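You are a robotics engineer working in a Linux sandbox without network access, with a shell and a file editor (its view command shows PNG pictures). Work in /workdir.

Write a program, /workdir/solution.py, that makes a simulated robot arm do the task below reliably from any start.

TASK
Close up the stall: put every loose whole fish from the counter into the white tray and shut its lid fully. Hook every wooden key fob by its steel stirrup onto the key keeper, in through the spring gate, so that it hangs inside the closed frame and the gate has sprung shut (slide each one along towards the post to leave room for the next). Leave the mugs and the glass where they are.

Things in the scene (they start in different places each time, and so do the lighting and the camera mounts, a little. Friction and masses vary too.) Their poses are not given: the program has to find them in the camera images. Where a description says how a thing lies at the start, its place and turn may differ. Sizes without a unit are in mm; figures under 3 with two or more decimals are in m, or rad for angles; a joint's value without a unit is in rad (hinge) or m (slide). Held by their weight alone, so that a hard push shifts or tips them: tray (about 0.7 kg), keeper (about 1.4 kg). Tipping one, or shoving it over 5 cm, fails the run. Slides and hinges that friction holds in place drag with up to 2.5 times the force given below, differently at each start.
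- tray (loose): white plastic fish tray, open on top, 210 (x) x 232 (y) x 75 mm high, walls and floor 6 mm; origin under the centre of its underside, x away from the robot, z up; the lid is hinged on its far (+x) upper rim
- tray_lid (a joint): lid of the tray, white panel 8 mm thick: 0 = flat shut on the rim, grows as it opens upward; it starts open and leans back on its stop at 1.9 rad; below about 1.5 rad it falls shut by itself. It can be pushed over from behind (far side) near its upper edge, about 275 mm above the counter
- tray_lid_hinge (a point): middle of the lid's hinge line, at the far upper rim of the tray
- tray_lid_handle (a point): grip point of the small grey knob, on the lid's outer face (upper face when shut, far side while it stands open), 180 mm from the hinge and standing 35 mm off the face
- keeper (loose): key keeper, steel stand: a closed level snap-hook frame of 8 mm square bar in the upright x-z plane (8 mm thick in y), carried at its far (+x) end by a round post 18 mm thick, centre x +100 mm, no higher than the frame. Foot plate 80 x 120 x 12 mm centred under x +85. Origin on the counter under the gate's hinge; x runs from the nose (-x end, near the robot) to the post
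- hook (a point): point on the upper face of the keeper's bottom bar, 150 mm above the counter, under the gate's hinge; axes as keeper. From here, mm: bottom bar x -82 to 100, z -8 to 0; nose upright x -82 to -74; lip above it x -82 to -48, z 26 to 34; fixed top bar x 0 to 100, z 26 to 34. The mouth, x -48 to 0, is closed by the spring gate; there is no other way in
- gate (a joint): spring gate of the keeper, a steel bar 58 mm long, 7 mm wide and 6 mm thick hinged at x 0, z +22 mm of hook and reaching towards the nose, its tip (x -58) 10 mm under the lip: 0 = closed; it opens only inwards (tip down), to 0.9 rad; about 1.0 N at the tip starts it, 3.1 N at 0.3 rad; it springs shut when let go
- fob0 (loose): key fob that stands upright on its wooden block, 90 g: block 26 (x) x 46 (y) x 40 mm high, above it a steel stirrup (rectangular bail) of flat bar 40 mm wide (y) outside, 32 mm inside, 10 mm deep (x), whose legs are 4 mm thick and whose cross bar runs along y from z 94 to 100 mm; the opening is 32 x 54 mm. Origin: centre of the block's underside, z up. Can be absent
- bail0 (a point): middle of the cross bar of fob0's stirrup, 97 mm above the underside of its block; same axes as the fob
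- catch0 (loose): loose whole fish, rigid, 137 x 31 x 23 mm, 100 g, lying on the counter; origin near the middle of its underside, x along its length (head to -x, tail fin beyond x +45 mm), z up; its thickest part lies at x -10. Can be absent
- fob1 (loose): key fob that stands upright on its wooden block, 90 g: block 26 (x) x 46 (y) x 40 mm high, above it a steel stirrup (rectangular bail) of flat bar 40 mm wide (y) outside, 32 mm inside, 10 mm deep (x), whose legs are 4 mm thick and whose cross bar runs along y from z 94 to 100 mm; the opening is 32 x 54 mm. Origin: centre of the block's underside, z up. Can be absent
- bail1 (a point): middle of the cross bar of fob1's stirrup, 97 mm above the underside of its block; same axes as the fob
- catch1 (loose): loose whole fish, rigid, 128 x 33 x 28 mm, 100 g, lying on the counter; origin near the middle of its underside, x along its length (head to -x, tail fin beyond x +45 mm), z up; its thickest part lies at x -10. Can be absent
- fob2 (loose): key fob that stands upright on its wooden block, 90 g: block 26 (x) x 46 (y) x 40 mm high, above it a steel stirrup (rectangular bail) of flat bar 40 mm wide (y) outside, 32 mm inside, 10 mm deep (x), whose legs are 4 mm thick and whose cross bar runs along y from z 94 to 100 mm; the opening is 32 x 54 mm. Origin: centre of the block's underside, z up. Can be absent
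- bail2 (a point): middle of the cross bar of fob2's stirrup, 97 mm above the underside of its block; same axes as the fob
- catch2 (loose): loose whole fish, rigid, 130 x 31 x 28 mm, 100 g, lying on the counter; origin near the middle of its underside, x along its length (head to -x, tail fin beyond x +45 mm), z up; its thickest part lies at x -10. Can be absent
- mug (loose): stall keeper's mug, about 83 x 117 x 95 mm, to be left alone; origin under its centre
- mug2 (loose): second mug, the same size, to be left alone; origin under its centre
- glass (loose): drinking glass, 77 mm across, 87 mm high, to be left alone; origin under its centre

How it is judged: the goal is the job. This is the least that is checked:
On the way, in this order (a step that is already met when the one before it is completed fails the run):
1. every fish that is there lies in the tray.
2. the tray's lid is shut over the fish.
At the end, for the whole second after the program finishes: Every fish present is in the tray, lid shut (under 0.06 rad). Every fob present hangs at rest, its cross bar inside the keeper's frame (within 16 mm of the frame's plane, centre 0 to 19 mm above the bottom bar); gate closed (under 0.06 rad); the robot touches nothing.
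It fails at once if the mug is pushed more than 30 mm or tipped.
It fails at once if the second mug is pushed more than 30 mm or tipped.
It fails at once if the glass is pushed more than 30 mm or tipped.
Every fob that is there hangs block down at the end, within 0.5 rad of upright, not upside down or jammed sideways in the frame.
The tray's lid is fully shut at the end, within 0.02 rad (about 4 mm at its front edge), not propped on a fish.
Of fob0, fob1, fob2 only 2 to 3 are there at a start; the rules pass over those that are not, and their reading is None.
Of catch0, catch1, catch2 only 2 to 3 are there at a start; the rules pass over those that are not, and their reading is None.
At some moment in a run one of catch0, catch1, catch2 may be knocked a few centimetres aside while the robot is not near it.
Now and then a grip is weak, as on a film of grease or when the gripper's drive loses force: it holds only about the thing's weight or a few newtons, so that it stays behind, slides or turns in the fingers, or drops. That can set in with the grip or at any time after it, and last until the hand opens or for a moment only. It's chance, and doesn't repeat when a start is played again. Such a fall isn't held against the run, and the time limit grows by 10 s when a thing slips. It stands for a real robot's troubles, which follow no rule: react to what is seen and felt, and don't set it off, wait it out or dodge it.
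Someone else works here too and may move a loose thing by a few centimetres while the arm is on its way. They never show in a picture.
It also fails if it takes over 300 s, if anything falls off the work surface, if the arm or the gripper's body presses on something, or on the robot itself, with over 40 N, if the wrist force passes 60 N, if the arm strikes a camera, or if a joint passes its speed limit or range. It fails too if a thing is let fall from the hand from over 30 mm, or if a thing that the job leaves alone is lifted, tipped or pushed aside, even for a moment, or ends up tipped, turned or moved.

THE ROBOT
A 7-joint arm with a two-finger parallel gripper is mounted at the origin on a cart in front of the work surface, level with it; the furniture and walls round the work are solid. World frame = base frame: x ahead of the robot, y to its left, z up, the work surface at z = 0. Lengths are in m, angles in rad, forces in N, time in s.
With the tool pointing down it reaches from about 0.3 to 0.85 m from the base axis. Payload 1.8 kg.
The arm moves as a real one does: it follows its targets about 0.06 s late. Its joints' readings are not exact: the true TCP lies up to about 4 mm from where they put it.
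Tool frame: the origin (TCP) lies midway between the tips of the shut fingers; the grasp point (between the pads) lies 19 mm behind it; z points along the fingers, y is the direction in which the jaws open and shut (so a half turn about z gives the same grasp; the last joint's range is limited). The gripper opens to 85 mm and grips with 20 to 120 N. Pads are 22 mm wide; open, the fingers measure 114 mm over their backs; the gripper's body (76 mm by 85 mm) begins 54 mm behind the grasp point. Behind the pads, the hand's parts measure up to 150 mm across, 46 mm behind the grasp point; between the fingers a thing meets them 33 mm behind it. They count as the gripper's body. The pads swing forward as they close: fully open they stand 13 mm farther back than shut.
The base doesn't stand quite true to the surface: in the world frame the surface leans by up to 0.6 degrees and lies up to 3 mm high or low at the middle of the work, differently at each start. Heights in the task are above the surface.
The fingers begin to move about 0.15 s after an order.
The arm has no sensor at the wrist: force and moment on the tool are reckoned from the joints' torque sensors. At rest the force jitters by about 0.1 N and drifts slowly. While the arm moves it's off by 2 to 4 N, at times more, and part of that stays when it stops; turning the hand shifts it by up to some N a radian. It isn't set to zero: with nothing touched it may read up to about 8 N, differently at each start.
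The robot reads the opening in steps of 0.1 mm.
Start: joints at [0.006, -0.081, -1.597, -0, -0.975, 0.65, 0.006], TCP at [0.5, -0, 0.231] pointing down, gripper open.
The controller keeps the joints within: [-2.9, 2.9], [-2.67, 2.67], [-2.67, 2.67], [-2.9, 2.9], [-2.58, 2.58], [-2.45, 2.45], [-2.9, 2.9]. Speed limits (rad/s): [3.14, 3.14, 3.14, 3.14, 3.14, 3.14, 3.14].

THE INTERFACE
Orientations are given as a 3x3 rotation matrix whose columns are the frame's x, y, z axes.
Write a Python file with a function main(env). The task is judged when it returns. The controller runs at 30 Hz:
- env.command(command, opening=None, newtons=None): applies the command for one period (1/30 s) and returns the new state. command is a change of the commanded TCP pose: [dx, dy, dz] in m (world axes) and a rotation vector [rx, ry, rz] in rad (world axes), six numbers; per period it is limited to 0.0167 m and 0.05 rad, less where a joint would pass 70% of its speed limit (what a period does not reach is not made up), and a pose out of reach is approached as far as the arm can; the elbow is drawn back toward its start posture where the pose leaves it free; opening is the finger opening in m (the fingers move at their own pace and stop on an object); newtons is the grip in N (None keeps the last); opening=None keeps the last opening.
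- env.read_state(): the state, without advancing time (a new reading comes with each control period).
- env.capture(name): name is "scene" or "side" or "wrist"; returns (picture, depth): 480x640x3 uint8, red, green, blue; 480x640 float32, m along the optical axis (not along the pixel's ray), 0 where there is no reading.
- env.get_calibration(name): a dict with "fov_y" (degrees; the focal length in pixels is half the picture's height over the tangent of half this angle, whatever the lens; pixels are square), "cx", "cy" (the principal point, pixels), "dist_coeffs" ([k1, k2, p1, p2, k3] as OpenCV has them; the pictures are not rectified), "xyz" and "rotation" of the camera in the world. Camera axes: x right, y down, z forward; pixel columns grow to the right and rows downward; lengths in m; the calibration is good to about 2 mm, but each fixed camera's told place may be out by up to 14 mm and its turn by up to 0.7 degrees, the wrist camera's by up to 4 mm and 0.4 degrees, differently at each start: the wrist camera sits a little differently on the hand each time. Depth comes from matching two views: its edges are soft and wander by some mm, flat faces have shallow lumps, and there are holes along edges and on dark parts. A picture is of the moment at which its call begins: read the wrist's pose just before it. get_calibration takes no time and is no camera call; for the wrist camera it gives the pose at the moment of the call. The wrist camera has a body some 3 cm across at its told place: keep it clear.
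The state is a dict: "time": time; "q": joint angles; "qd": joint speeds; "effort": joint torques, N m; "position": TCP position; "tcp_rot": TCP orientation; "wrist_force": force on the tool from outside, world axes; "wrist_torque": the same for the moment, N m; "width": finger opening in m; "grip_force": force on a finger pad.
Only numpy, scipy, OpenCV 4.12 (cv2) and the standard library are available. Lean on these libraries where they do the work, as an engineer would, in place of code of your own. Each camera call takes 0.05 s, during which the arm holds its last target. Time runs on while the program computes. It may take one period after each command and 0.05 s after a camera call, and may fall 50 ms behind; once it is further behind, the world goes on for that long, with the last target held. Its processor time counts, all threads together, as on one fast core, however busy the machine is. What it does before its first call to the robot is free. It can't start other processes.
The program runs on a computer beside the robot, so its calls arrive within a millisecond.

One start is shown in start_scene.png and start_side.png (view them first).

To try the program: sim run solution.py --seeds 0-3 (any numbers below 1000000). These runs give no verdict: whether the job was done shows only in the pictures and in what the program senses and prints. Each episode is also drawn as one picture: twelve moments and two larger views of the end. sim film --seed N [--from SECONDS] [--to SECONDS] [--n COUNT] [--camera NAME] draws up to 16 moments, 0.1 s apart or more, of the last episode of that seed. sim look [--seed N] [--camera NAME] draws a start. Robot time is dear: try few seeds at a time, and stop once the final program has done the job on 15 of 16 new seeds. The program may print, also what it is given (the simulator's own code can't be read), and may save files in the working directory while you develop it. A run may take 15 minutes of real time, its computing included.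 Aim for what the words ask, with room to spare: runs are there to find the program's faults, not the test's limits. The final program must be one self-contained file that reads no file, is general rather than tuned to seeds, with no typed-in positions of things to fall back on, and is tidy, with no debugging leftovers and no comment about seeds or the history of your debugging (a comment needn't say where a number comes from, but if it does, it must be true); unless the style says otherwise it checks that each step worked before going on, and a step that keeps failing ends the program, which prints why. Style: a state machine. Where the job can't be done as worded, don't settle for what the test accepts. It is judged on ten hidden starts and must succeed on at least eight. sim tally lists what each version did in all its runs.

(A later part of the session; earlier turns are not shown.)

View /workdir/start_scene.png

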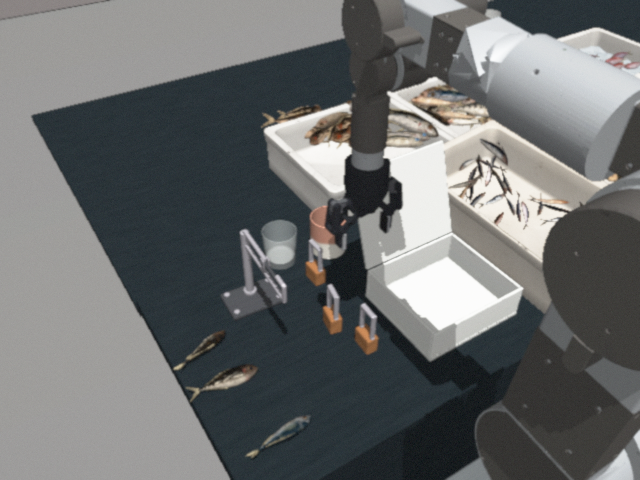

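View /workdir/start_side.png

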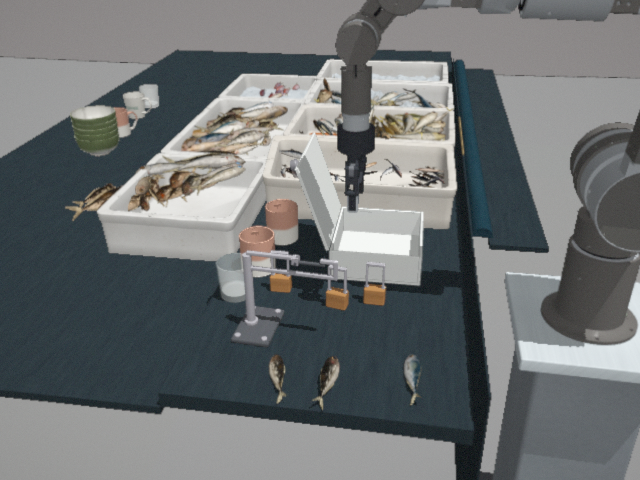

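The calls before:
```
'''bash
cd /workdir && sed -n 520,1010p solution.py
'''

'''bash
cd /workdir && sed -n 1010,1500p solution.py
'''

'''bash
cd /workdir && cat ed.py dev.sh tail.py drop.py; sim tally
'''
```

```text
    if length < 130 and guess is None:
        return None
    if length < 65 or (length < 130 and abs(yaw - guess.yaw) < 0.05):
        yaw = guess.yaw
    line = upright(*np.median(top, 0), yaw)
    along, across, _ = line.inward(top).T
    along = along[abs(across) < 5]
    if len(along) < 30:
        return None
    nose = np.sort(along)[5]
    lip = along[along < nose + 50]
    x = nose - NOSE_X - 1.5                 # the camera loses the very end against the counter
    if abs(np.ptp(ends(lip)) - (LIP_END_X - NOSE_X - 2)) < 4:
        x = ends(lip).mean() - (NOSE_X + LIP_END_X) / 2 - 0.5
    elif np.ptp(along) > 130:
        x = np.sort(along)[-5] - POST_X + 1
    elif np.ptp(along) > 50:
        x = line.inward(guess.p)[0]
    return line @ upright(x, 0, -FRAME_TOP, 0)


def part_fish(heights, blob):
    """Masks of the single fish in a blob: each cell goes to the nearest of the ridges in it."""
    for level in np.arange(11, heights[blob].max() - 2, 1.5):
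        labels = ndimage.label(ndimage.binary_opening(blob & (heights > level)))[0]
        ridges = [labels == k for k in np.flatnonzero(np.bincount(labels.ravel())[1:] * CELL ** 2 > 150) + 1]
        if len(ridges) > 1:
            xy, parts = places(blob), np.zeros(MAP_SHAPE, int)
            frames = [upright(*places(ridge).mean(0), 0, main_axis(places(ridge))) for ridge in ridges]
            parts[blob] = 1 + np.argmin([np.linalg.norm(frame.inward(np.c_[xy, 0 * xy[:, 0]]) * (0.2, 1, 0), axis=1)
                                         for frame in frames], axis=0)
            return [parts == k + 1 for k in range(len(ridges))]
    return []


def find_fish(points, bare):
    """The fish among low points; bare marks the counter, which must lie round them."""
    heights = cv2.morphologyEx(height_map(points), cv2.MORPH_CLOSE, np.ones((2, 2)))
    heights[cv2.dilate((heights > 53).astype(np.uint8), np.ones((7, 7))) > 0] = 0
    labels = ndimage.label(ndimage.binary_opening(heights > 11))[0]
    found, blobs = [], [labels == k for k in np.flatnonzero(np.bincount(labels.ravel())[1:] * CELL ** 2 > 450) + 1]
    while blobs:
        blob = blobs.pop()
        ring = (cv2.dilate(blob.astype(np.uint8), np.ones((21, 21))) > 0) & ~blob
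        if blob.sum() < 50 or bare[ring].mean() < 0.25:
            continue
        xy, z = places(blob), heights[blob]
        pose = upright(*np.average(xy, 0, z), 0, main_axis(xy, z))
        local = pose.inward(np.c_[xy, z])
        length, width, _ = np.ptp(local, axis=0)
        back = z[within(local, (-15, -5), (15, 5))]
        if width > 48 or length > 155:
            blobs += [part for part in part_fish(heights, blob) if part.sum() < blob.sum()]
        elif length > 55 and width > 14 and len(back) > 40 and np.median(back) > 17:
            if np.average(local[:, 0] ** 3, weights=z) < 0:     # the tail is the long, thin end
                pose = pose @ upright(0, 0, 0, np.pi)
            found.append(Fish(pose, np.percentile(back, 90)))
    return found


def standing_fob(centre, others):
    """The fob whose cross bar is above a block, or None."""
    bar = others[(np.linalg.norm(others[:, :2] - centre, axis=1) < 36) & (abs(others[:, 2] - BAR_HEIGHT - 2) < 5)]
    if len(bar) < 12:
        return None
    frame = upright(*np.median(bar, 0), main_axis(bar[:, :2]) - np.pi / 2)
    depth, length, _ = (ends(axis, 2) for axis in frame.inward(bar).T)
    pose = frame @ upright(depth.mean(), length.mean(), -3, 0)
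    if np.ptp(depth) < 18 and 22 < np.ptp(length) < 50 and abs(pose.inward((*centre, 0))[0]) < 14:
        return Fob(pose, Posture.STANDING)
    return None


def lying_fob(face, others):
    """The fob whose block has this upper face and whose stirrup lies beside it, or None."""
    centre, size, angle = cv2.minAreaRect(face[:, :2].astype(np.float32))
    plane = fit_plane(face)
    if min(size) < 20 or max(size) < 33 or np.linalg.norm(plane[:2]) > 0.3:
        return None
    normal = np.r_[-plane[:2], 1] / np.linalg.norm(np.r_[plane[:2], 1])
    depth = 23 if np.median(face[:, 2]) > 41 else 13
    middle = np.r_[centre, plane @ (*centre, 1)] - depth * normal
    best = 40, None
    for heading in np.radians(angle) + np.arange(4) * np.pi / 2:
        axis = np.cross((-np.sin(heading), np.cos(heading), 0), normal)
        axis /= np.linalg.norm(axis)
        frame = Pose(np.c_[-normal, np.cross(normal, axis), axis], middle)
        stirrup = within(frame.inward(others), (-depth, -23, 26), (-depth + 14, 23, 83)).sum()
        if stirrup > best[0]:
            best = stirrup, Fob(frame @ upright(0, 0, BAR_HEIGHT - 20, 0), Posture.LYING)
    return best[1]


def find_fobs(points, wood):
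    """The fobs on the counter, by their wooden blocks."""
    found = []
    for block in clusters(points[wood & (points[:, 2] > 16)], 10, 60):
        centre, size, _ = cv2.minAreaRect(block[:, :2].astype(np.float32))
        top = np.percentile(block[:, 2], 90)
        if max(size) > 68 or top > 62:
            continue
        others = points[~wood & (np.linalg.norm(points[:, :2] - centre, axis=1) < 90)]
        fob = standing_fob(centre, others)
        if fob is None and len(thinned(block, 2)) > 220:
            fob = (lying_fob(block[block[:, 2] > top - 7], others)
                   or Fob(upright(*centre, BAR_HEIGHT, 0), Posture.ASKEW))
        if fob is not None and all(np.linalg.norm(fob.pose.p - other.pose.p) > 20 for other in found):
            found.append(fob)
    return found


def bars_on_keeper(points, keeper):
    """(x, z) of the cross bars that reach out on either side of the keeper's frame."""
    local = keeper.inward(points)
    local[:, 1] = abs(local[:, 1])
    local = local[within(local, (NOSE_X - 5, 11.5, -2), (86, 24, 46))]
    local = local[np.argsort(local[:, 0])]
    bars = []
    for group in np.split(local, np.flatnonzero(np.diff(local[:, 0]) > 6) + 1):
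        if len(group) >= 12:
            top = group[group[:, 2] > np.percentile(group[:, 2], 90) - 2.5]
            bars.append((ends(top[:, 0], 3).mean(), np.median(top[:, 2]) - 3))
    return bars


def gate_is_shut(points, keeper):
    local = keeper.inward(points)
    gate = local[within(local, (-45, -2.5, -15), (-28, 2.5, 40)), 2]
    return len(gate) > 10 and abs(np.median(gate) - GATE_TOP) < 2.5


def fob_in_hand(view, lean):
    """Pose of the held fob's cross bar in the tool frame; lean stands where the keeper hides the block."""
    seen = view.in_tool
    folded = np.c_[seen[:, 0], abs(seen[:, 1]), seen[:, 2]]
    bar = seen[within(folded, (-16, 8, -48), (16, 16, 4))]
    if len(bar) < 40:
        raise StepFailed("the fob is not in the hand")
    bar = bar[bar[:, 2] < np.percentile(bar[:, 2], 20) + 2.5]
    top = np.array([ends(bar[:, 0], 2).mean(), 0, np.median(bar[:, 2])])
    block = seen[within(folded, (-55, 7, top[2] + 42), (55, 14, top[2] + 63))]
    block = block[abs(np.linalg.norm((block - top)[:, ::2], axis=1) - 60.5) < 2.5]
    if len(block) > 40:
        edges = ends(np.arctan2(block[:, 0] - top[0], block[:, 2] - top[2]))
        lean = edges.mean() if np.ptp(edges) > 0.28 else lean
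    return Pose(Rotation.from_euler("YX", (lean, np.pi)).as_matrix(), top) @ upright(0, 0, -3, 0)


def block_of(fob):
    return fob.pose.outward((0, 0, 20 - BAR_HEIGHT))


def back_depth(in_tool):
    """Tool z of a gripped fish's back, just beside the pads on the camera's side."""
    back = in_tool[within(in_tool, (16, -6, -60), (32, 6, 35)), 2]
    return np.median(back) if len(back) > 10 else 100


def lean_of(grasp):
    """The tilt of the hand at which a fob held like this is upright."""
    return np.arctan2(-grasp.R[0, 2], -grasp.R[2, 2])


class Scene:
    """What is known of the counter, kept up to date view by view."""

    def __init__(self, camera):
        self.camera = camera
        self.tray = self.keeper = None
        self.lid_open = True
        self.bars = []                                  # (x, z) of the cross bars on the keeper
        self.bare = np.zeros(MAP_SHAPE, np.uint8)       # where the counter itself has been seen
        self.inland = None                              # distance from the counter's edge
        self.clear()

    def clear(self):
        self.points, self.wood = np.empty((0, 3)), np.empty(0, bool)

    def forget(self, mask):
        self.points, self.wood = self.points[~mask], self.wood[~mask]

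    def add(self, view, load=None):
        """Replace what the view shows, leaving out the hand and its load."""
        self.forget(self.camera.covers(view, self.points))
        new = within(view.points, (*MAP_ORIGIN, -4), (*(MAP_ORIGIN + np.multiply(MAP_SHAPE, CELL)), MAP_TOP))
        jaw = np.c_[view.in_tool[:, 0], abs(view.in_tool[:, 1]), view.in_tool[:, 2]]
        new &= ~within(jaw, (-30, self.camera.arm.width() / 2 - 4, -200), (30, 90, 2)) & (jaw[:, 2] > -50)
        if load is not None:
            new &= ~within(view.in_tool, load.min(0) - 10, load.max(0) + 10)
        self.bare[cells(view.points[new & view.dark & (view.points[:, 2] < 4)])] = 1
        new = np.flatnonzero(new & (view.points[:, 2] > 3.5))
        new = new[thinned(view.points[new], 1.5)]
        self.points = np.vstack([self.points, view.points[new]])
        self.wood = np.r_[self.wood, view.wood[new]]

    def find_edges(self):
        solid = cv2.morphologyEx(self.bare, cv2.MORPH_OPEN, np.ones((7, 7)))
        counter = cv2.fillConvexPoly(np.zeros_like(solid), cv2.convexHull(cv2.findNonZero(solid)), 1)
        self.inland = CELL * cv2.distanceTransform(counter, cv2.DIST_L2, 3)

    def over_tray(self, points, margin):
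        return np.all(abs(self.tray.inward(points)[:, :2]) < TRAY_HALF + margin, axis=1)

    def on_lid(self, points):
        local = self.tray.inward(points)
        return within(local, (TRAY_HALF[0] - 20, -TRAY_HALF[1] - 20, TRAY_RIM + 8), (240, TRAY_HALF[1] + 20, 400))

    def on_frame(self, points):
        """Points of the keeper's frame and of what hangs on it."""
        local = self.keeper.inward(points)
        mask = within(local, (NOSE_X - 20, -30, -42), (POST_END_X + 8, 30, 60))
        for x, z in self.bars:
            mask |= within(local, (x - 22, -34, z - BAR_HEIGHT - 6), (x + 22, 34, z))
        return mask

    def on_foot(self, points):
        local = self.keeper.inward(points) + (0, 0, HOOK_HEIGHT)
        return within(local, (40, -65, -5), (130, 65, 16)) | within(local, (82, -18, -5), (118, 18, 200))

    def on_thing(self, thing):
        """Which of the known points belong to a fish or a fob."""
        local = thing.pose.inward(self.points)
        if isinstance(thing, Fish):
            return within(local, (-FISH_HEAD - 8, -23, 0), (FISH_TAIL + 8, 23, thing.top + 12))
        half_depth = 18 if thing.posture is Posture.STANDING else 30
        return within(local, (-half_depth, -29, -BAR_HEIGHT - 6), (half_depth, 29, 9))

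    def contents(self):
        """Points of what lies in the tray."""
        inside = self.over_tray(self.points, -TRAY_WALL - 7) & ~self.on_lid(self.points)
        return self.points[inside & (self.points[:, 2] > TRAY_WALL + 5)]

    def loose_fish(self):
        """Fish on the counter, and any that would keep the lid from shutting."""
        low = ~(self.on_frame(self.points) | self.on_foot(self.points) | self.over_tray(self.points, 8))
        for fob in self.loose_fobs():
            if fob.posture is not Posture.ASKEW:
                low &= ~self.on_thing(fob)
        fish = [one for one in find_fish(self.points[low], self.bare) if self.inland[cells(one.pose.p)] > 15]
        contents = self.contents()
        for body in clusters(contents[contents[:, 2] > TRAY_RIM - 25], 8, 60):
            if np.percentile(body[:, 2], 95) > TRAY_RIM - 6:
                fish.append(Fish(upright(*body[:, :2].mean(0), 0, main_axis(body[:, :2])), np.median(body[:, 2]) + 4))
        return fish

    def fish_in_tray(self):
        """About how many fish the tray holds, by their bulk."""
        floor = self.points[self.over_tray(self.points, -20) & (self.points[:, 2] < TRAY_WALL + 5), 2]
        heights = cv2.morphologyEx(height_map(self.contents()), cv2.MORPH_CLOSE, np.ones((2, 2)))
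        return np.sum(heights[heights > 0] - np.median(np.r_[floor, TRAY_WALL])) * CELL ** 2 / FISH_VOLUME

    def loose_fobs(self):
        free = ~(self.on_frame(self.points) | self.on_foot(self.points) | self.over_tray(self.points, 2))
        fobs = find_fobs(self.points[free], self.wood[free])
        return [fob for fob in fobs if self.inland[cells(block_of(fob))] > 10]

    def overhang(self):
        """Points that fill the keeper's frame and the fobs on it."""
        return self.keeper.outward(np.vstack([FRAME_SHAPE] + [FOB_SHAPE + (x, 0, z) for x, z in self.bars]))

    def free_space(self, without=False, overhang=True):
        """Room among all that has been seen; the thin parts are drawn in from their known shapes."""
        keep = self.points[:, 2] > np.where(self.over_tray(self.points, 0), TRAY_WALL + 7, 10)
        keep &= ~np.asarray(without)
        tray = box((*-TRAY_HALF, TRAY_RIM), (*TRAY_HALF, TRAY_RIM), CELL)
        if self.lid_open:
            lid = box((-LID_LENGTH, -TRAY_HALF[1], 0), (0, TRAY_HALF[1], 0), CELL)
            hinge = Pose(Rotation.from_euler("y", LID_OPEN).as_matrix(), (TRAY_HALF[0], 0, TRAY_RIM))
            tray = np.vstack([tray[(abs(tray[:, :2]) >= TRAY_HALF - TRAY_WALL).any(1)], hinge.outward(lid)])
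        # The thin rims of mugs and glasses show poorly, so whatever stands up gets a taller, wider outline.
        tall = self.points[keep & within(self.points[:, 2:], (48,), (CUP_HEIGHT,))]
        tall = tall[~(self.over_tray(tall, 12) | self.on_frame(tall))] * (1, 1, 0)
        outline = tall[thinned(tall, CELL), None] + box((-3, -3, CUP_HEIGHT), (3, 3, CUP_HEIGHT), 3)
        known = [self.tray.outward(tray), self.keeper.outward(FOOT_SHAPE), outline.reshape(-1, 3)]
        if overhang:
            known.append(self.overhang())
        else:
            keep &= ~self.on_frame(self.points) | self.on_foot(self.points)
        return FreeSpace(np.vstack([self.points[keep], *known]))


class Approach:
    """Room for the hand near points it may touch, where it may reach in under the keeper's frame."""

    def __init__(self, scene, touchable):
        self.above, self.below = scene.free_space(touchable), scene.free_space(touchable, overhang=False)
        self.overhang = spatial.cKDTree(scene.overhang())

    def gaps_at(self, shape, positions):
        """Room round a shape (turned as it will be) at each position."""
        low = underside(shape)
        gaps = self.below.gaps(low, positions)
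        for k in np.flatnonzero((gaps > 0) & (self.above.gaps(low, positions) < 14)):
            gaps[k] = min(gaps[k], self.overhang.query(shape + positions[k], distance_upper_bound=14)[0].min())
        return gaps

    def gaps_on_the_way(self, hand, turn, positions):
        """Room for the hand to come down to its hover, and along its own axis to each position."""
        shape, back = hand @ turn.T, -HOVER * turn[:, 2]
        low = underside(shape)
        return np.minimum.reduce([self.gaps_at(shape, positions), self.below.gaps(low, positions + back / 2),
                                  self.above.gaps(low, positions + back)])


# ---------------------------------------------------------------- the job

class State(Enum):
    CALIBRATE = auto()
    SURVEY = auto()
    CHOOSE = auto()
    PICK_FISH = auto()
    STOW_FISH = auto()
    SHUT_LID = auto()
    STAND_FOB = auto()
    PICK_FOB = auto()
    BRING_FOB = auto()
    REGRIP_FOB = auto()
    PRESS_GATE = auto()
    LATCH = auto()
    HANG_FOB = auto()
    INSPECT = auto()
    NUDGE = auto()
    RECOVER = auto()
    DONE = auto()


class Job:
    """The state machine: each state is the method of its name, which returns the next state."""

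    def __init__(self, env):
        self.env = env
        self.arm = Arm(env)
        self.camera = Camera(env, self.arm)
        self.scene = Scene(self.camera)
        self.fish_count = self.fob_count = 0
        self.surveyed = False       # nothing has been handled since the last survey
        self.target = None          # the thing being dealt with
        self.load = None            # points of what is held, tool frame
        self.grasp = None           # pose of a held fob, tool frame
        self.back_depth = None      # of a held fish, as it was gripped

    def run(self):
        state, failures = State.CALIBRATE, Counter()
        while state is not State.DONE:
            now = self.env.read_state()["time"]
            if now > TIME_LIMIT:
                print(f"Stopped at {state.name}: out of time.")
                return
            try:
                state = getattr(self, state.name.lower())()
            except StepFailed as reason:
                print(f"{now:.0f} s, {state.name}: {reason}")
                failures[state] += 1
                if failures[state] >= MAX_FAILURES:
                    print(f"Stopped: {state.name} keeps failing: {reason}.")
                    return
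                if state is not State.CALIBRATE:
                    state = State.NUDGE if isinstance(reason, NoRoom) else State.RECOVER
            except GiveUp as reason:
                print(f"Stopped at {state.name}: {reason}.")
                return
        print(f"Done: {self.fish_count} fish under the shut lid, {len(self.scene.bars)} fobs on the keeper.")

    # ------------------------------------------------------------ shared moves

    def look(self):
        self.arm.settle(3)
        view = self.camera.look()
        self.scene.add(view, self.load)
        return view

    def travel(self, goal, heights=(215,), speed=280):
        """Go to a stance along a clear level path, at the lowest of the heights that has one.

        The empty hand goes straight. A load is taken round things rather than over them,
        and away from the counter's edge, so that little harm is done if it slips.
        """
        arm, scene, goal = self.arm, self.scene, np.asarray(goal, float)
        start, space, loaded = arm.stance, scene.free_space(), self.load is not None
        shape = np.vstack([hand_shape(arm.width()), self.load]) if loaded else hand_shape(arm.opening)
        turns = np.linspace(start, goal, int(np.linalg.norm((goal - start)[3:]) / 0.15) + 2)
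        swept = underside(np.vstack([underside(shape @ tool_pose(turn).R.T) for turn in turns]))
        grid = box(np.minimum(start, goal)[:2] - (150, 80), np.maximum(start, goal)[:2] + (30, 80), ROUTE_STEP)
        grid = grid[loaded & (scene.inland[cells(grid)] > 40) & (np.linalg.norm(grid, axis=1) > REACH[0] + 15)]

        def near_edge(xy):
            return loaded * np.maximum(80 - scene.inland[cells(xy)], 0) / 10

        for height in (*heights, 260, 310, 350):
            height = max(height, min(start[2], goal[2]))
            corners = space.route(swept, start[:2], goal[:2], height, grid, near_edge)
            if corners is not None:
                break
        else:
            raise StepFailed("there is no clear path")
        path = np.vstack([start[:2], *corners])
        along = np.r_[0, np.cumsum(np.linalg.norm(np.diff(path, axis=0), axis=1) + 1e-6)]
        stances = start + np.outer(along / along[-1], goal - start)
        stances[:, :2], stances[:, 2] = path, height
        stances[0, 2] = max(height, start[2])
        if not loaded:
            stances[-1, 2] = max(height, goal[2])
        for stance in (*stances, goal):
            if not np.allclose(stance, arm.stance, atol=0.01):
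                arm.move(stance, speed)

    def best_stance(self, room, options, roomy, least):
        """The best of the options (positions, yaw, tilt, penalties), or None if none has room.

        room(turn, positions) gives the gaps round the hand; more than roomy earns nothing.
        """
        best = -np.inf, None
        for positions, yaw, tilt, penalties in options:
            positions, yaw = np.atleast_2d(positions), wrap(yaw)
            gaps = room(tool_turn(yaw, tilt), positions)
            scores = np.minimum(gaps, roomy) - penalties - abs((yaw, tilt) - self.arm.stance[3:]) @ (2, 10)
            scores[(gaps < least) | ~reachable(positions, yaw, tilt)] = -np.inf
            if scores.max() > best[0]:
                best = scores.max(), np.r_[positions[scores.argmax()], yaw, tilt]
        return best[1]

    def plan_grasp(self, options, openings, touchable=False):
        """The best stance round the target, with the widest of the openings that has room."""
        approach = Approach(self.scene, self.scene.on_thing(self.target) | touchable)
        for opening in openings:
            room = partial(approach.gaps_on_the_way, hand_shape(opening))
            stance = self.best_stance(room, options, roomy=13, least=4)
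            if stance is not None:
                self.arm.start_fingers(opening)
                return stance
        raise NoRoom("there is no room for the hand round the thing")

    def look_again(self, find):
        """Take a fresh look at the target, which may have been moved."""
        self.look()
        last = self.target.pose.p
        near = [thing for thing in find() if np.linalg.norm(thing.pose.p - last) < 90]
        if not near:
            raise StepFailed("the thing is no longer where it was seen")
        self.target = min(near, key=lambda thing: np.linalg.norm(thing.pose.p - last))

    def look_from_above(self, find):
        x, y, _ = self.target.pose.p
        self.arm.start_fingers(FULL_OPEN)
        self.travel((x, y, 215, np.arctan2(y, x), 0))
        self.look_again(find)

    def hover(self, stance):
        goal = backed_off(stance, HOVER)
        self.travel(goal, (goal[2], 215))

    def aim(self, find, plan):
        """Hover over the target until a fresh look confirms the planned grasp."""
        try:
            stance = plan()
        except NoRoom:
            self.look_from_above(find)
            stance = plan()
        for _ in range(4):
            self.hover(stance)
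            self.look_again(find)
            aimed, stance = stance, plan()
            if np.linalg.norm(stance[:3] - aimed[:3]) < 12 and abs(stance - aimed)[3:].max() < 0.15:
                return stance
        raise StepFailed("the thing's place does not settle")

    def take(self, stance, widths, shape, lift):
        """Go in from the hover, grip the target, and draw it back and out from under the frame."""
        arm, scene = self.arm, self.scene
        self.surveyed = False
        arm.move(backed_off(stance, 38), 150, max_force=12)
        arm.move(stance, 60, max_force=10)
        arm.settle(1.5)
        arm.grip(*widths)
        scene.forget(scene.on_thing(self.target))
        self.load = arm.pose().inward(self.target.pose.outward(shape))
        arm.move(backed_off(stance, lift), 80)
        if not within(scene.keeper.inward(arm.pose().outward(self.load)), (NOSE_X - 10, -14), (POST_END_X, 14)).any():
            return
        held = np.vstack([hand_shape(arm.width()), self.load]) @ tool_turn(*stance[3:]).T
        shifts = box((-120, -120, 0), (120, 120, 0), 8)
        shifts = shifts[scene.free_space().gaps(held, arm.stance[:3] + shifts) >= 10]
        if not len(shifts):
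            raise StepFailed("there is no way out from under the keeper")
        arm.move(arm.stance + (*min(shifts, key=np.linalg.norm), 0, 0), 80, max_force=10)

    def let_go(self, opening, retreat=60):
        self.arm.fingers(opening)
        self.load = self.grasp = None
        self.arm.move(backed_off(self.arm.stance, retreat), 150)
```

```text

    def put_down(self, yaws, tilt, roomy, next_hand=None):
        """Set the load on a free patch nearby; next_hand is the pose of its next grasp, tool frame."""
        arm, scene = self.arm, self.scene
        scene.forget(within(arm.pose().inward(scene.points), self.load.min(0) - 6, self.load.max(0) + 6))
        opening = min(arm.width() + 18, FULL_OPEN)
        height = 1.5 - (self.load @ tool_turn(0, tilt).T)[:, 2].min()
        positions = box((-240, -240, height), (240, 240, height), 16) + (*arm.stance[:2], 0)
        positions = positions[scene.inland[cells(positions)] > 65]
        in_tray = scene.over_tray(positions, 0) & scene.lid_open
        positions[in_tray, 2] += TRAY_WALL + 4
        distance = np.linalg.norm(positions[:, :2] - arm.stance[:2], axis=1)
        unseen = 1 - cv2.blur(scene.bare.astype(np.float32), (25, 25))[cells(positions)]
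        penalties = distance / 10 + 20 * unseen * (~in_tray & (distance > 1))
        space, shape = scene.free_space(), np.vstack([hand_shape(opening), self.load])
        if next_hand is not None:
            shape = np.vstack([shape, next_hand.outward(hand_shape(66))])

        def room(turn, places):
            gaps = space.gaps(shape @ turn.T, places)
            if next_hand is not None:
                x_axis = turn @ next_hand.R[:, 0]
                gaps *= reachable(places, np.arctan2(x_axis[1], x_axis[0]), -np.arcsin(x_axis[2]))
            return gaps

        stance = self.best_stance(room, [(positions, yaw, tilt, penalties) for yaw in yaws], roomy, least=5)
        if stance is None:
            raise StepFailed("there is no free place to put the load down")
        if not np.allclose(stance[[0, 1, 3, 4]], arm.stance[[0, 1, 3, 4]], atol=0.05):
            self.travel(raised(stance, 25), stance[2] + np.array([25, 60, 125]), 150)
        arm.lower_onto(stance[2])
        self.let_go(opening, 115 if abs(tilt) > 0.5 else 60)

    # ------------------------------------------------------------ looking and deciding

    def calibrate(self):
        """Correct the camera's place on the hand, and level the frame to the counter."""
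        arm = self.arm
        arm.start_fingers(FULL_OPEN)
        arm.move(np.r_[arm.stance[:2], SURVEY_STANCES[-1][2:]])
        arm.move(SURVEY_STANCES[-1])
        arm.settle(2)
        self.camera.calibrate()
        view = self.camera.look()
        counter = view.points[view.dark & (abs(view.points[:, 2]) < 15)]
        if len(counter) < 10000:
            raise StepFailed("the counter is not in view")
        slope_x, slope_y, height = fit_plane(counter[::20])
        arm.level = Pose(Rotation.from_rotvec((slope_y, -slope_x, 0)).as_matrix(), (0, 0, height)).inverse()
        arm.stance = np.r_[arm.level.outward(arm.sent.p), arm.stance[3:]]
        return State.SURVEY

    def survey(self):
        """Map the whole work area anew."""
        arm, scene = self.arm, self.scene
        arm.start_fingers(FULL_OPEN)
        arm.move(raised(arm.stance, max(MAP_TOP + 20 - arm.stance[2], 0)))
        scene.clear()
        for stance in SURVEY_STANCES[::1 if arm.stance[1] < 50 else -1]:
            arm.move(stance, 300)
            self.look()
        scene.find_edges()
        if scene.tray is not None:
            top = scene.points[scene.over_tray(scene.points, -20), 2]
            scene.lid_open = np.mean(top > TRAY_RIM) < 0.5
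        if scene.lid_open:
            scene.tray = find_tray(scene.points, scene.tray) or scene.tray
        if scene.tray is None:
            raise StepFailed("the tray is not to be seen")
        keeper = find_keeper(scene.points[~scene.on_lid(scene.points)])
        if keeper is None:
            raise StepFailed("the keeper is not to be seen")
        scene.keeper = keeper
        if self.fob_count:
            self.view_keeper()
        self.fish_count = self.fish_count or len(scene.loose_fish())
        self.surveyed = True
        return State.CHOOSE

    def view_keeper(self):
        """Measure the keeper and what hangs on it from close above."""
        keeper = self.scene.keeper
        self.arm.start_fingers(FULL_OPEN)
        self.travel(np.r_[keeper.outward((25, 0, 125)), keeper.yaw, 0])
        view = self.look()
        keeper = find_keeper(view.points[view.in_tool[:, 2] > 20], keeper)
        if keeper is None:
            raise StepFailed("the keeper is not where it was seen")
        self.scene.keeper = keeper
        self.scene.bars = bars_on_keeper(view.points, keeper)
        return view

    def choose(self):
        """Decide what comes next: fish, then the lid, then fobs."""
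        scene = self.scene
        if scene.lid_open:
            fish = scene.loose_fish()
            if fish:
                self.target = min(fish, key=lambda one: one.pose.p[0])
                return State.PICK_FISH
            if not self.surveyed:
                return State.SURVEY
            if scene.fish_in_tray() < max(self.fish_count, 1) - 0.6:
                raise StepFailed("a fish is neither in the tray nor on the counter")
            return State.SHUT_LID
        if not self.fob_count:
            self.fob_count = len(scene.loose_fobs())
            self.view_keeper()
        for k, (x, z) in enumerate(sorted(scene.bars, reverse=True)):
            if z > INSIDE_Z or x < FIRST_SLOT - k * SLOT_PITCH - 12:
                self.target = x, z
                return State.REGRIP_FOB
        fobs = scene.loose_fobs()
        if len(scene.bars) + sum(fob.posture is not Posture.ASKEW for fob in fobs) >= self.fob_count:
            fobs = [fob for fob in fobs if fob.posture is not Posture.ASKEW]
        if not fobs:
            return State.INSPECT if self.surveyed else State.SURVEY
        self.target = min(fobs, key=self.fob_order)
        return State.PICK_FOB if self.target.posture is Posture.STANDING else State.STAND_FOB

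    def fob_order(self, fob):
        """Nearest to the frame first, as it is in the way; but fallen ones farther out come last."""
        aside = abs(self.scene.keeper.inward(block_of(fob))[1])
        return aside > 45 and fob.posture is not Posture.STANDING, aside

    def inspect(self):
        """Check the finished job, and wait clear of it while the fobs come to rest."""
        if not gate_is_shut(self.view_keeper().points, self.scene.keeper):
            raise StepFailed("the gate is not shut")
        if sum(z < INSIDE_Z for _, z in self.scene.bars) < max(self.fob_count, 1):
            raise StepFailed("a fob is neither inside the frame nor on the counter")
        self.arm.wait(2)
        return State.DONE

    def nudge(self):
        """Push a thing that cannot be grasped out into the open, low down, with the shut fingers."""
        arm, scene = self.arm, self.scene
        self.surveyed = False
        body = scene.points[scene.on_thing(self.target) & within(scene.points[:, 2:], (10,), (50,))]
        if isinstance(self.target, Fob):
            body = body[np.linalg.norm(body[:, :2] - block_of(self.target)[:2], axis=1) < 32]
        if len(body) < 30:
            raise StepFailed("the thing is no longer where it was seen")
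        centre = np.r_[body[:, :2].mean(0), 0]
        outline = (body - centre) * (1, 1, 0) + (0, 0, 15)
        before, approach = Approach(scene, False), Approach(scene, scene.on_thing(self.target))
        hand, best = hand_shape(0), (-np.inf, None, None)
        for heading in np.arange(-np.pi, np.pi, np.pi / 8):
            frame = upright(*centre, heading)
            ahead, aside, _ = frame.inward(body).T
            start = frame.outward((np.min(ahead[abs(aside) < 18], initial=-13) - 23, 0, 0))
            end = frame.outward((NUDGE_LENGTH, 0, 0))
            if scene.inland[cells(end)] < 70 or approach.below.gaps(outline, np.linspace(centre, end, 6)[1:]).min() < 4:
                continue
            gain = min(approach.above.gaps(np.array([[0, 0, 22]]), end)[0], 70)
            for side, lean in product((-1, 1), (0, 0.4, 0.75)):
                yaw, tilt = wrap(heading + np.pi * (side > 0)), side * lean
                turn = tool_turn(yaw, tilt)
                path = start + (0, 0, 7 + 8 * lean) + np.outer(np.linspace(0, NUDGE_LENGTH + 10, 5), frame.R[:, 0])
                score = gain - 10 * lean - abs(yaw - arm.stance[3])
                if (score > best[0] and reachable(path, yaw, tilt).all()
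                        and before.gaps_on_the_way(hand, turn, path[:1])[0] >= 4
                        and before.gaps_at(hand[hand[:, 2] < -50] @ turn.T, path[:1] + 10 * frame.R[:, 0])[0] >= 4
                        and approach.gaps_at(hand @ turn.T, path[1:]).min() >= 5):
                    best = score, np.r_[path[0], yaw, tilt], np.r_[path[-1], yaw, tilt]
        _, start, end = best
        if start is None:
            raise StepFailed("there is no way to push the thing clear")
        arm.start_fingers(0, 30)
        self.hover(start)
        arm.move(start, 80, max_force=10)
        arm.move(end, 50, max_force=10)
        arm.move(start, 120)
        arm.move(backed_off(start, HOVER), 150)
        return State.SURVEY

    def recover(self):
        """Put down what is still held, and get the hand clear."""
        arm = self.arm
        arm.held_width = None
        arm.wait(0.3)
        if self.load is None or not arm.holds_something():
            closed = self.load is not None or arm.holds_something()
            self.let_go(min(arm.width() + 16, FULL_OPEN) if closed else arm.opening)
        elif self.is_threaded():
            x, _, z = self.held_bar()
            support = 0 if z < INSIDE_Z + 1 else GATE_TOP if LIP_END_X + 5 < x < -10 else FRAME_TOP
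            arm.lower_onto(arm.stance[2] - max(z - support - REST_Z, 0))
            self.let_go(58)
        elif self.grasp is not None:
            if within(self.held_bar()[None], (FAR_STAND_OFF + 10, -30, 0), (NOSE_X + 4, 30, 70))[0]:
                arm.move(self.stance_for(FAR_STAND_OFF, THREAD_Z), 100)
            self.put_down([arm.stance[3]], lean_of(self.grasp), roomy=6)
        else:
            self.put_down([arm.stance[3]], arm.stance[4], roomy=6)
        return State.SURVEY

    # ------------------------------------------------------------ fish and lid

    def plan_fish_grasp(self):
        """Across the fish's middle; a little along it, or leaning, where the hand needs the room."""
        fish, shifts = self.target, np.array([0, -8, 8, -16, 16])
        tips = fish.pose.outward(np.c_[shifts, 0 * shifts, np.full(len(shifts), max(fish.top - 24, 4))])
        options = []
        for yaw in fish.pose.yaw + np.array([0, np.pi]):
            for tilt in (0, -0.25, 0.25, -0.5, 0.5):
                leaning = tips + tool_turn(yaw, tilt)[:, 2] * (10, 10, 0) + (0, 0, 8 * abs(tilt))
                options.append((leaning, yaw, tilt, 0.8 * abs(shifts) + 24 * abs(tilt)))
        try:
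            return self.plan_grasp(options, (56, 42))
        except NoRoom:
            return self.plan_tail_grasp()

    def plan_tail_grasp(self):
        """For a fish that lies against another: towards the tail, where a finger fits between them."""
        fish, points, opening = self.target, self.scene.points, 38
        spots = box((TAIL_GRASP, -10, 4), (TAIL_GRASP + 16, 10, 4), 2)
        tips, turn = fish.pose.outward(spots), tool_turn(fish.pose.yaw, 0)
        hand = hand_shape(opening)
        fingertips, jaws = hand[hand[:, 2] > -12], box((-11, -opening / 2, 0), (11, opening / 2, 0), CELL)
        neighbours = points[abs(fish.pose.inward(points)[:, 1]) > 17]

        def bulk(shape, among):
            return np.maximum(height_map(among)[cells(tips[:, None] + underside(shape @ turn.T))] - 6, 0).mean(1)

        penalties = 4 * bulk(fingertips, points) + 20 * bulk(jaws, neighbours) + 0.15 * spots[:, 0]
        best = np.argsort(penalties)[:6]
        options = [(tips[best] + (0, 0, 8 * abs(tilt)), yaw, tilt, penalties[best] + 24 * abs(tilt))
                   for yaw in fish.pose.yaw + np.array([0, np.pi]) for tilt in (0, -0.25, 0.25)]
        return self.plan_grasp(options, (opening,), touchable=points[:, 2] < 36)

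    def pick_fish(self):
        arm, scene = self.arm, self.scene
        stance = self.aim(scene.loose_fish, self.plan_fish_grasp)
        fish = self.target
        self.back_depth = back_depth(tool_pose(stance).inward(scene.points[scene.on_thing(fish)]))
        by_the_tail = fish.pose.inward(stance[:3])[0] > TAIL_GRASP - 1
        if by_the_tail:
            # Closing draws the fish in line with the jaws, away from its neighbour.
            aside = fish.pose.inward(stance[:3])[1]
            self.target = Fish(fish.pose @ upright(0, aside / 2, 0, 0), fish.top)
        self.take(stance, (6 if by_the_tail else 16, 44), FISH_SHAPE + (0, 0, max(fish.top - 28, 0)), lift=45)
        if by_the_tail:
            self.put_down([arm.stance[3]], arm.stance[4], roomy=30)
            return State.SURVEY
        if self.fish_has_turned(self.look()):
            raise StepFailed("the fish has turned in the fingers")
        return State.STOW_FISH

    def fish_has_turned(self, view):
        """Whether the held fish no longer lies as it was gripped; if so, allow for it hanging lower."""
        sag = min(2.5 * abs(back_depth(view.in_tool) - self.back_depth), 45)
        if sag > 18:
            self.load = np.vstack([self.load, self.load + (0, 0, sag)])
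        return sag > 18

    def plan_fish_place(self):
        """A stance that lays the fish low in the tray, and towards a corner to leave room."""
        tray, tilt = self.scene.tray, self.arm.stance[4]
        below = -(self.load @ tool_turn(0, tilt).T)[:, 2].min()
        spots = box((-56, -64, TRAY_WALL + below), (56, 64, TRAY_WALL + below), 4)
        central = -np.linalg.norm(spots[:, :2], axis=1) / 15
        shape, space = np.vstack([hand_shape(self.arm.width() + 10), self.load]), self.scene.free_space()
        for drop in (5, 11, 17, 23, 32):
            options = [(tray.outward(spots + (0, 0, drop)), tray.yaw + quarter * np.pi / 2, tilt, central)
                       for quarter in range(4)]
            stance = self.best_stance(lambda turn, at: space.gaps(shape @ turn.T, at), options, roomy=9, least=4)
            if stance is not None:
                return stance
        raise StepFailed("there is no room for the fish in the tray")

    def stow_fish(self):
        arm, scene = self.arm, self.scene
        before, stance = scene.fish_in_tray(), self.plan_fish_place()
        self.travel(raised(stance, TRAY_RIM + 20), (stance[2] + TRAY_RIM + 20, 140, 225), 200)
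        view = self.look()
        turned = self.fish_has_turned(view)
        tray = find_tray(view.points[view.in_tool[:, 2] > 15], scene.tray) or scene.tray
        if np.linalg.norm(tray.p - scene.tray.p) > 8 or turned:
            scene.tray = tray
            arm.move(raised(arm.stance, 40))
        stance = self.plan_fish_place()
        self.travel(np.r_[stance[:2], arm.stance[2], stance[3:]], (arm.stance[2], 140))
        arm.move(raised(stance, 30), 120, max_force=12)
        arm.lower_onto(stance[2])
        arm.fingers(arm.width() + 10)
        self.load = None
        arm.move(raised(arm.stance, 90), 200)
        arm.start_fingers(FULL_OPEN)
        self.travel(np.r_[scene.tray.outward((0, 0, 260)), stance[3], 0])
        self.look()
        scene.tray = find_tray(scene.points, scene.tray) or scene.tray
        if scene.fish_in_tray() < before + 0.4:
            raise StepFailed("the fish is not in the tray")
        return State.CHOOSE

    def shut_lid(self):
        """Push the lid over from behind, beside its knob, and check that it lies flat."""
        arm, scene = self.arm, self.scene
        self.surveyed = False
        arm.start_fingers(0, 30)

        def stance(x, z):
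            return np.r_[scene.tray.outward((TRAY_HALF[0] + x, 55, z)), scene.tray.yaw, 0]

        arm.move(stance(-40, 350), 300)
        self.look()
        scene.tray = find_tray(scene.points, scene.tray) or scene.tray
        behind = 45 - LID_LENGTH * np.cos(LID_OPEN)
        arm.move(stance(behind, 330))
        arm.move(stance(behind, 256), 120, max_force=12)
        arm.move(stance(-40, 258), 90)
        arm.wait(0.5)
        arm.start_fingers(FULL_OPEN)
        arm.move(np.r_[scene.tray.outward((30, 0, 300)), scene.tray.yaw, 0])
        lid = scene.tray.inward(self.look().points)
        lid = lid[within(lid, (-85, -95, TRAY_RIM), (85, 95, TRAY_RIM + 60))]
        if len(lid) < 5000:
            raise StepFailed("the lid did not fall")
        slope, _, height = fit_plane(lid[::10])
        if slope < -0.018 or height > TRAY_RIM + LID_THICKNESS + 5:
            raise GiveUp("the lid does not lie flat on the rim")
        return State.SURVEY

    # ------------------------------------------------------------ fobs

    def plan_fob_grasp(self):
        """Pads on the outsides of the stirrup's legs, so that the fingers can straddle the frame."""
        if self.target.posture is not Posture.STANDING:
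            raise StepFailed("the fob has fallen over")
        bar = self.target.pose
        return self.plan_grasp([(bar.p + (BAR_GRIP_DEPTH - 15 * abs(tilt)) * tool_turn(yaw, tilt)[:, 2], yaw, tilt, 30 * abs(tilt))
                                for yaw in (bar.yaw, bar.yaw + np.pi) for tilt in (0, -0.2, 0.2, -0.35, 0.35)], (62, 52))

    def check_grasp(self):
        """Measure the fob in the hand; it must sit well enough in the fingers to be worked with."""
        view = self.look()
        self.grasp = fob_in_hand(view, lean_of(self.grasp))
        self.load = self.grasp.outward(FOB_SHAPE)
        x, _, z = self.grasp.p
        if abs(x) > 7 or not -BAR_GRIP_DEPTH - 6 < z < -11 or abs(lean_of(self.grasp)) > 0.45:
            raise StepFailed("the fob has shifted in the fingers")
        return view

    def pick_fob(self):
        stance = self.aim(self.scene.loose_fobs, self.plan_fob_grasp)
        self.take(stance, (35, 45), FOB_SHAPE, lift=22)
        self.grasp = tool_pose(stance).inverse() @ self.target.pose
        self.check_grasp()
        return State.BRING_FOB

    def plan_block_grasp(self):
        """Pads on a fallen fob's block; best with the hand leaning well over the stirrup."""
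        fob, options = self.target.pose, []
        heading = np.arctan2(fob.R[1, 2], fob.R[0, 2])
        for side, yaw in ((1, heading), (-1, heading + np.pi)):
            for lean in (STANDING_LEAN, STANDING_LEAN - 0.15, 0.35, 0.15, 0, -0.15, -0.35, -0.55):
                tip = block_of(self.target) + 9 * tool_turn(yaw, side * lean)[:, 2]
                tip[2] = max(tip[2], 4 + 10 * abs(lean))
                options.append((tip, yaw, side * lean, 25 * (STANDING_LEAN - lean) if lean > 0.5 else 30 + 10 * abs(lean)))
        width = 26 if fob.p[2] > 19 + 77 * fob.R[2, 2] else 46      # on its side, or flat
        return self.plan_grasp(options, (width + 20, width + 11))

    def stand_fob(self):
        """Pick a fallen fob up by its block, turn it upright and set it down again.

        Where the hand cannot lean over it far enough for that, it is first laid somewhere better.
        """
        self.look_from_above(self.scene.loose_fobs)
        if self.target.posture is Posture.STANDING:
            return State.CHOOSE
        if self.target.posture is Posture.ASKEW:
            raise NoRoom("the fob leans on something")
        stance = self.plan_block_grasp()
        self.hover(stance)
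        self.take(stance, (22, 52), FOB_SHAPE, lift=40)
        grasp = tool_pose(stance).inverse() @ self.target.pose
        tilt, yaws = lean_of(grasp), np.arange(-2.5, 3, 0.5)
        if abs(tilt) < 1.05:
            self.put_down(yaws, tilt, 30, grasp @ tool_pose((0, 0, -BAR_GRIP_DEPTH, 0, 0)))
        else:
            leaning = tool_pose((0, 0, 6, 0, -np.sign(tilt) * STANDING_LEAN))
            self.put_down(yaws, stance[4], 30, tool_pose((0, 0, 0, 0, stance[4])).inverse() @ leaning)
        return State.SURVEY

    def held_bar(self):
        return self.scene.keeper.inward(self.arm.pose().outward(self.grasp.p))

    def is_threaded(self):
        return self.grasp is not None and within(self.held_bar()[None], (NOSE_X + 3, -16, -5), (100, 16, 60))[0]

    def stance_for(self, x, z):
        """The stance that holds the fob upright with its cross bar at (x, z) of the keeper."""
        keeper, tilt = self.scene.keeper, lean_of(self.grasp)
        offset = tool_turn(keeper.yaw, tilt) @ self.grasp.p
        return np.r_[keeper.outward((x, 0, z)) - offset, keeper.yaw, tilt]

    def guide(self, x, z, speed):
        self.arm.move(self.stance_for(x, z), speed, max_force=11)
        self.arm.settle()

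    def track_keeper(self, view):
        """Measure the keeper again, in the picture that shows the held fob; how far off it was."""
        clear = (view.in_tool[:, 2] > -45) & (abs(view.in_tool[:, 0] - self.grasp.p[0]) > 16)
        keeper = find_keeper(view.points[clear], self.scene.keeper)
        if keeper is None:
            return np.inf
        nose = (NOSE_X, 0, 0)
        shift = np.linalg.norm(keeper.outward(nose) - self.scene.keeper.outward(nose))
        self.scene.keeper = keeper
        return shift

    def bring_fob(self):
        """Carry the fob low to the nose, line it up, and thread the stirrup over the lip."""
        low = self.arm.stance[2]
        self.travel(self.stance_for(FAR_STAND_OFF, THREAD_Z), low + np.array([0, 30, 95, 125]), 130)
        self.track_keeper(self.check_grasp())
        for _ in range(4):
            self.guide(NEAR_STAND_OFF, THREAD_Z, 100)
            if self.track_keeper(self.check_grasp()) < 5:
                break
        else:
            raise StepFailed("the keeper's nose cannot be lined up")
        self.guide(NOSE_X - 20, THREAD_Z, 60)
        self.guide(MOUTH_X, THREAD_Z, 50)
        return State.PRESS_GATE

    def regrip_fob(self):
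        """Take hold of a fob that was left part of the way on the keeper, and go on from there."""
        arm, keeper = self.arm, self.scene.keeper
        self.surveyed = False
        x, z = self.target
        stance = np.r_[keeper.outward((x, 0, z - BAR_GRIP_DEPTH + 2)), keeper.yaw, 0]
        arm.start_fingers(74)
        self.travel(raised(stance, 70))
        arm.move(stance, 60, max_force=10)
        arm.settle()
        arm.grip(35, 45)
        self.scene.bars.remove(self.target)
        self.grasp = arm.pose().inverse() @ keeper @ upright(x, 0, z, 0)
        self.load = self.grasp.outward(FOB_SHAPE)
        view = self.check_grasp()
        if z < INSIDE_Z and (x > -50 or gate_is_shut(view.points, keeper)):
            return State.HANG_FOB
        if z < 26 and x < LIP_END_X + 4:
            return State.LATCH
        self.guide(x, max(z + 2, THREAD_Z - 2), 30)
        self.guide(MOUTH_X, THREAD_Z - 2, 50)
        return State.PRESS_GATE

    def press_gate(self):
        """Press the gate down with the cross bar until that is below the lip."""
        self.check_grasp()
        self.guide(MOUTH_X, PRESSED_Z, 25)
        self.check_grasp()
        if self.held_bar()[2] > PRESSED_Z + 2:
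            self.guide(MOUTH_X, PRESSED_Z, 15)
            self.check_grasp()
        if self.held_bar()[2] > PRESSED_Z + 2.5:
            raise StepFailed("the cross bar did not get below the lip")
        return State.LATCH

    def latch(self):
        """Draw the cross bar under the lip and off the gate's tip, so that the gate springs shut."""
        for further in (0, 1.5, 3):
            self.guide(LATCH_X - further, LATCH_Z, 25)
            view = self.check_grasp()
            if gate_is_shut(view.points, self.scene.keeper) and self.held_bar()[2] < GATE_TOP - 6:
                return State.HANG_FOB
        raise StepFailed("the gate did not spring shut")

    def hang_fob(self):
        """Slide the fob along under the gate towards the post, and leave it hanging there."""
        x = self.held_bar()[0]
        slot = min([FIRST_SLOT] + [other - SLOT_PITCH for other, _ in self.scene.bars if other > x])
        expected = len(self.scene.bars) + 1
        self.guide(max(x, LATCH_X), SLIDE_Z, 25)
        self.guide(slot, SLIDE_Z, 60)
        self.arm.lower_onto(self.stance_for(slot, REST_Z)[2])
        self.let_go(58)
        view = self.view_keeper()
        if len(self.scene.bars) < expected or not gate_is_shut(view.points, self.scene.keeper):
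            raise StepFailed("the fob is not hanging inside the shut frame")
        return State.CHOOSE


def main(env):
    cv2.setNumThreads(1)
    Job(env).run()
```

```text
import re
class Ed:
    def __init__(s): s.t=open('/workdir/solution.py').read()
    def r(s,a,b):
        assert s.t.count(a)==1,(s.t.count(a),a); s.t=s.t.replace(a,b)
    def between(s,a,b,new):
        i=s.t.index(a);j=s.t.index(b,i+1);s.t=s.t[:i]+new+s.t[j:]
    def w(s): open('/workdir/solution.py','w').write(s.t)
cat solution.py tail.py $2 > dev.py; sim run dev.py --seeds $1


# ---- development harness
import pickle,os,traceback,time
np.set_printoptions(precision=2,suppress=True,linewidth=200)
class Rec:
    def __init__(s,env): s.e=env;s.shots=[];s.log=[];s.state='';s.tc=0;s.t0=time.time()
    def __getattr__(s,n): return getattr(s.e,n)
    def command(s,*a):
        a=PRE(s,a);r=s.e.command(*a);s.log.append((r['time'],*r['position'],*r['wrist_force'],r['width'],r['grip_force'],*r['q']));HOOK(s,r);return r
    def capture(s,n):
        st=s.e.read_state();c=s.e.get_calibration(n);t=time.time();im,d=s.e.capture(n);s.tc+=time.time()-t
        j=s.job;s.shots.append(dict(n=n,st=st,c=c,im=im,d=d,state=s.state,level=(j.arm.level.R,j.arm.level.p),off=j.camera.offset.copy(),keeper=j.scene.keeper and (j.scene.keeper.R,j.scene.keeper.p),tray=j.scene.tray and (j.scene.tray.R,j.scene.tray.p)));return im,d
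def HOOK(s,r): pass
def PRE(s,a): return a
def SETUP(job,rec): pass
def main(env):
    cv2.setNumThreads(1)
    rec=Rec(env);job=Job(rec);rec.job=job;rec.tag=tag=int(env.get_calibration('side')['xyz'][0]*1e5);print('tag',tag)
    def wrapm(name):
        f=getattr(job,name)
        def g():
            rec.state=name;t=env.read_state()['time'];k=len(rec.shots);r=f();x=''
            if name=='choose' and hasattr(job.target,'pose'): x=(job.target.pose.p,job.target[1])
            if name in('pick_fish','pick_fob'): x=(job.arm.stance,round(job.arm.width(),1),job.grasp and job.grasp.p)
            if name=='stow_fish': x=round(job.scene.fish_in_tray(),2)
            if name in('bring_fob','press_gate','latch','regrip_fob'): x=(job.held_bar(),job.grasp.p,round(lean_of(job.grasp),3),job.scene.keeper.p,round(job.scene.keeper.yaw,3))
            if name in('hang_fob','inspect'): x=(np.array(job.scene.bars).ravel(),job.scene.keeper.p)
            print('%.1f #%d %s'%(t,k,name),*(x if isinstance(x,tuple) else (x,)));return r
        setattr(job,name,g)
    for st in State:
        if st is not State.DONE: wrapm(st.name.lower())
    SETUP(job,rec)
    try: job.run()
    except Exception: print(traceback.format_exc())
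    finally:
        L=np.array(rec.log);k=np.flatnonzero((L[:-1,8]>35)&(L[1:,8]<35)&(L[np.minimum(np.arange(len(L)-1)+4,len(L)-1),7]<L[:-1,7]+.003));print('dips',L[k,0])
        print('real',round(time.time()-rec.t0),'captures',len(rec.shots),round(rec.tc))
        np.save('d/l_%d.npy'%tag,np.array(rec.log))
        for i in range(0,len(rec.shots),25): pickle.dump(rec.shots[i:i+25],open('d/r_%d_%03d.pkl'%(tag,i),'wb'))

def bx(j): return j.held_bar()[0] if j.grasp is not None else -999
def bz(j): return j.held_bar()[2] if j.grasp is not None else -999
PLANS={36738:[('bring_fob',lambda j:-99<bx(j)<-90 and 40<bz(j)<46 and abs(j.held_bar()[1])<5)],
 33440:[('bring_fob',lambda j:-125<bx(j)<-110 and bz(j)>40 and abs(j.held_bar()[1])<5),('latch',lambda j:bx(j)<-46)],
 35410:[('bring_fob',lambda j:-106<bx(j)<-95 and 40<bz(j)<46 and abs(j.held_bar()[1])<5),('bring_fob',lambda j:bz(j)>20 and bx(j)<-140)]}
NOFISH={36738,33440,35410}
def SETUP(job,rec):
    rec.todo=list(PLANS.get(rec.tag,[]));rec.n=0
    if rec.tag in NOFISH: job.scene.loose_fish=lambda:[];job.scene.fish_in_tray=lambda:9
def PRE(s,a):
    if not hasattr(s,'todo'): return a
    j=s.job
    if s.n:
        s.n-=1
        if s.n==0: return (a[0],0,55)
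    elif s.todo and j.arm.held_width and s.state==s.todo[0][0] and s.todo[0][1](j):
        s.todo.pop(0);s.n=10;print('DROP',round(s.e.read_state()['time'],1),j.arm.stance);return (a[0],j.arm.width()/1000+.008,55)
    return a
version 1, ex1.py: 1 runs, on seeds 2; peak wrist force 2 N, highest fall 0 mm, largest shift of a thing to be left alone 0 mm
version 2, ex2.py: 4 runs, on seeds 1,3,5-6; peak wrist force 15 N, highest fall 0 mm, largest shift of a thing to be left alone 0 mm
version 3, ex2.py: 4 runs, on seeds 1,3,5-6; peak wrist force 15 N, highest fall 0 mm, largest shift of a thing to be left alone 0 mm
version 4, dev.py: 1 runs, on seeds 2; peak wrist force 54 N, highest fall 12 mm, largest shift of a thing to be left alone 0 mm
version 5, dev.py: 4 runs, on seeds 1,3-5; peak wrist force 6 N, highest fall 17 mm, largest shift of a thing to be left alone 0 mm
version 6, dev.py: 4 runs, on seeds 1,3-5; peak wrist force 14 N, highest fall 688 mm, largest shift of a thing to be left alone 0 mm
version 7, dev.py: 8 runs, on seeds 10-17; peak wrist force 7 N, highest fall 10 mm, largest shift of a thing to be left alone 0 mm
version 8, dev.py: 4 runs, on seeds 1,3-4,12; peak wrist force 34 N, highest fall 688 mm, largest shift of a thing to be left alone 0 mm
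version 9, dev.py: 4 runs, on seeds 1,3-4,12; peak wrist force 16 N, highest fall 689 mm, largest shift of a thing to be left alone 0 mm
The program as it stands hasn't run.
```

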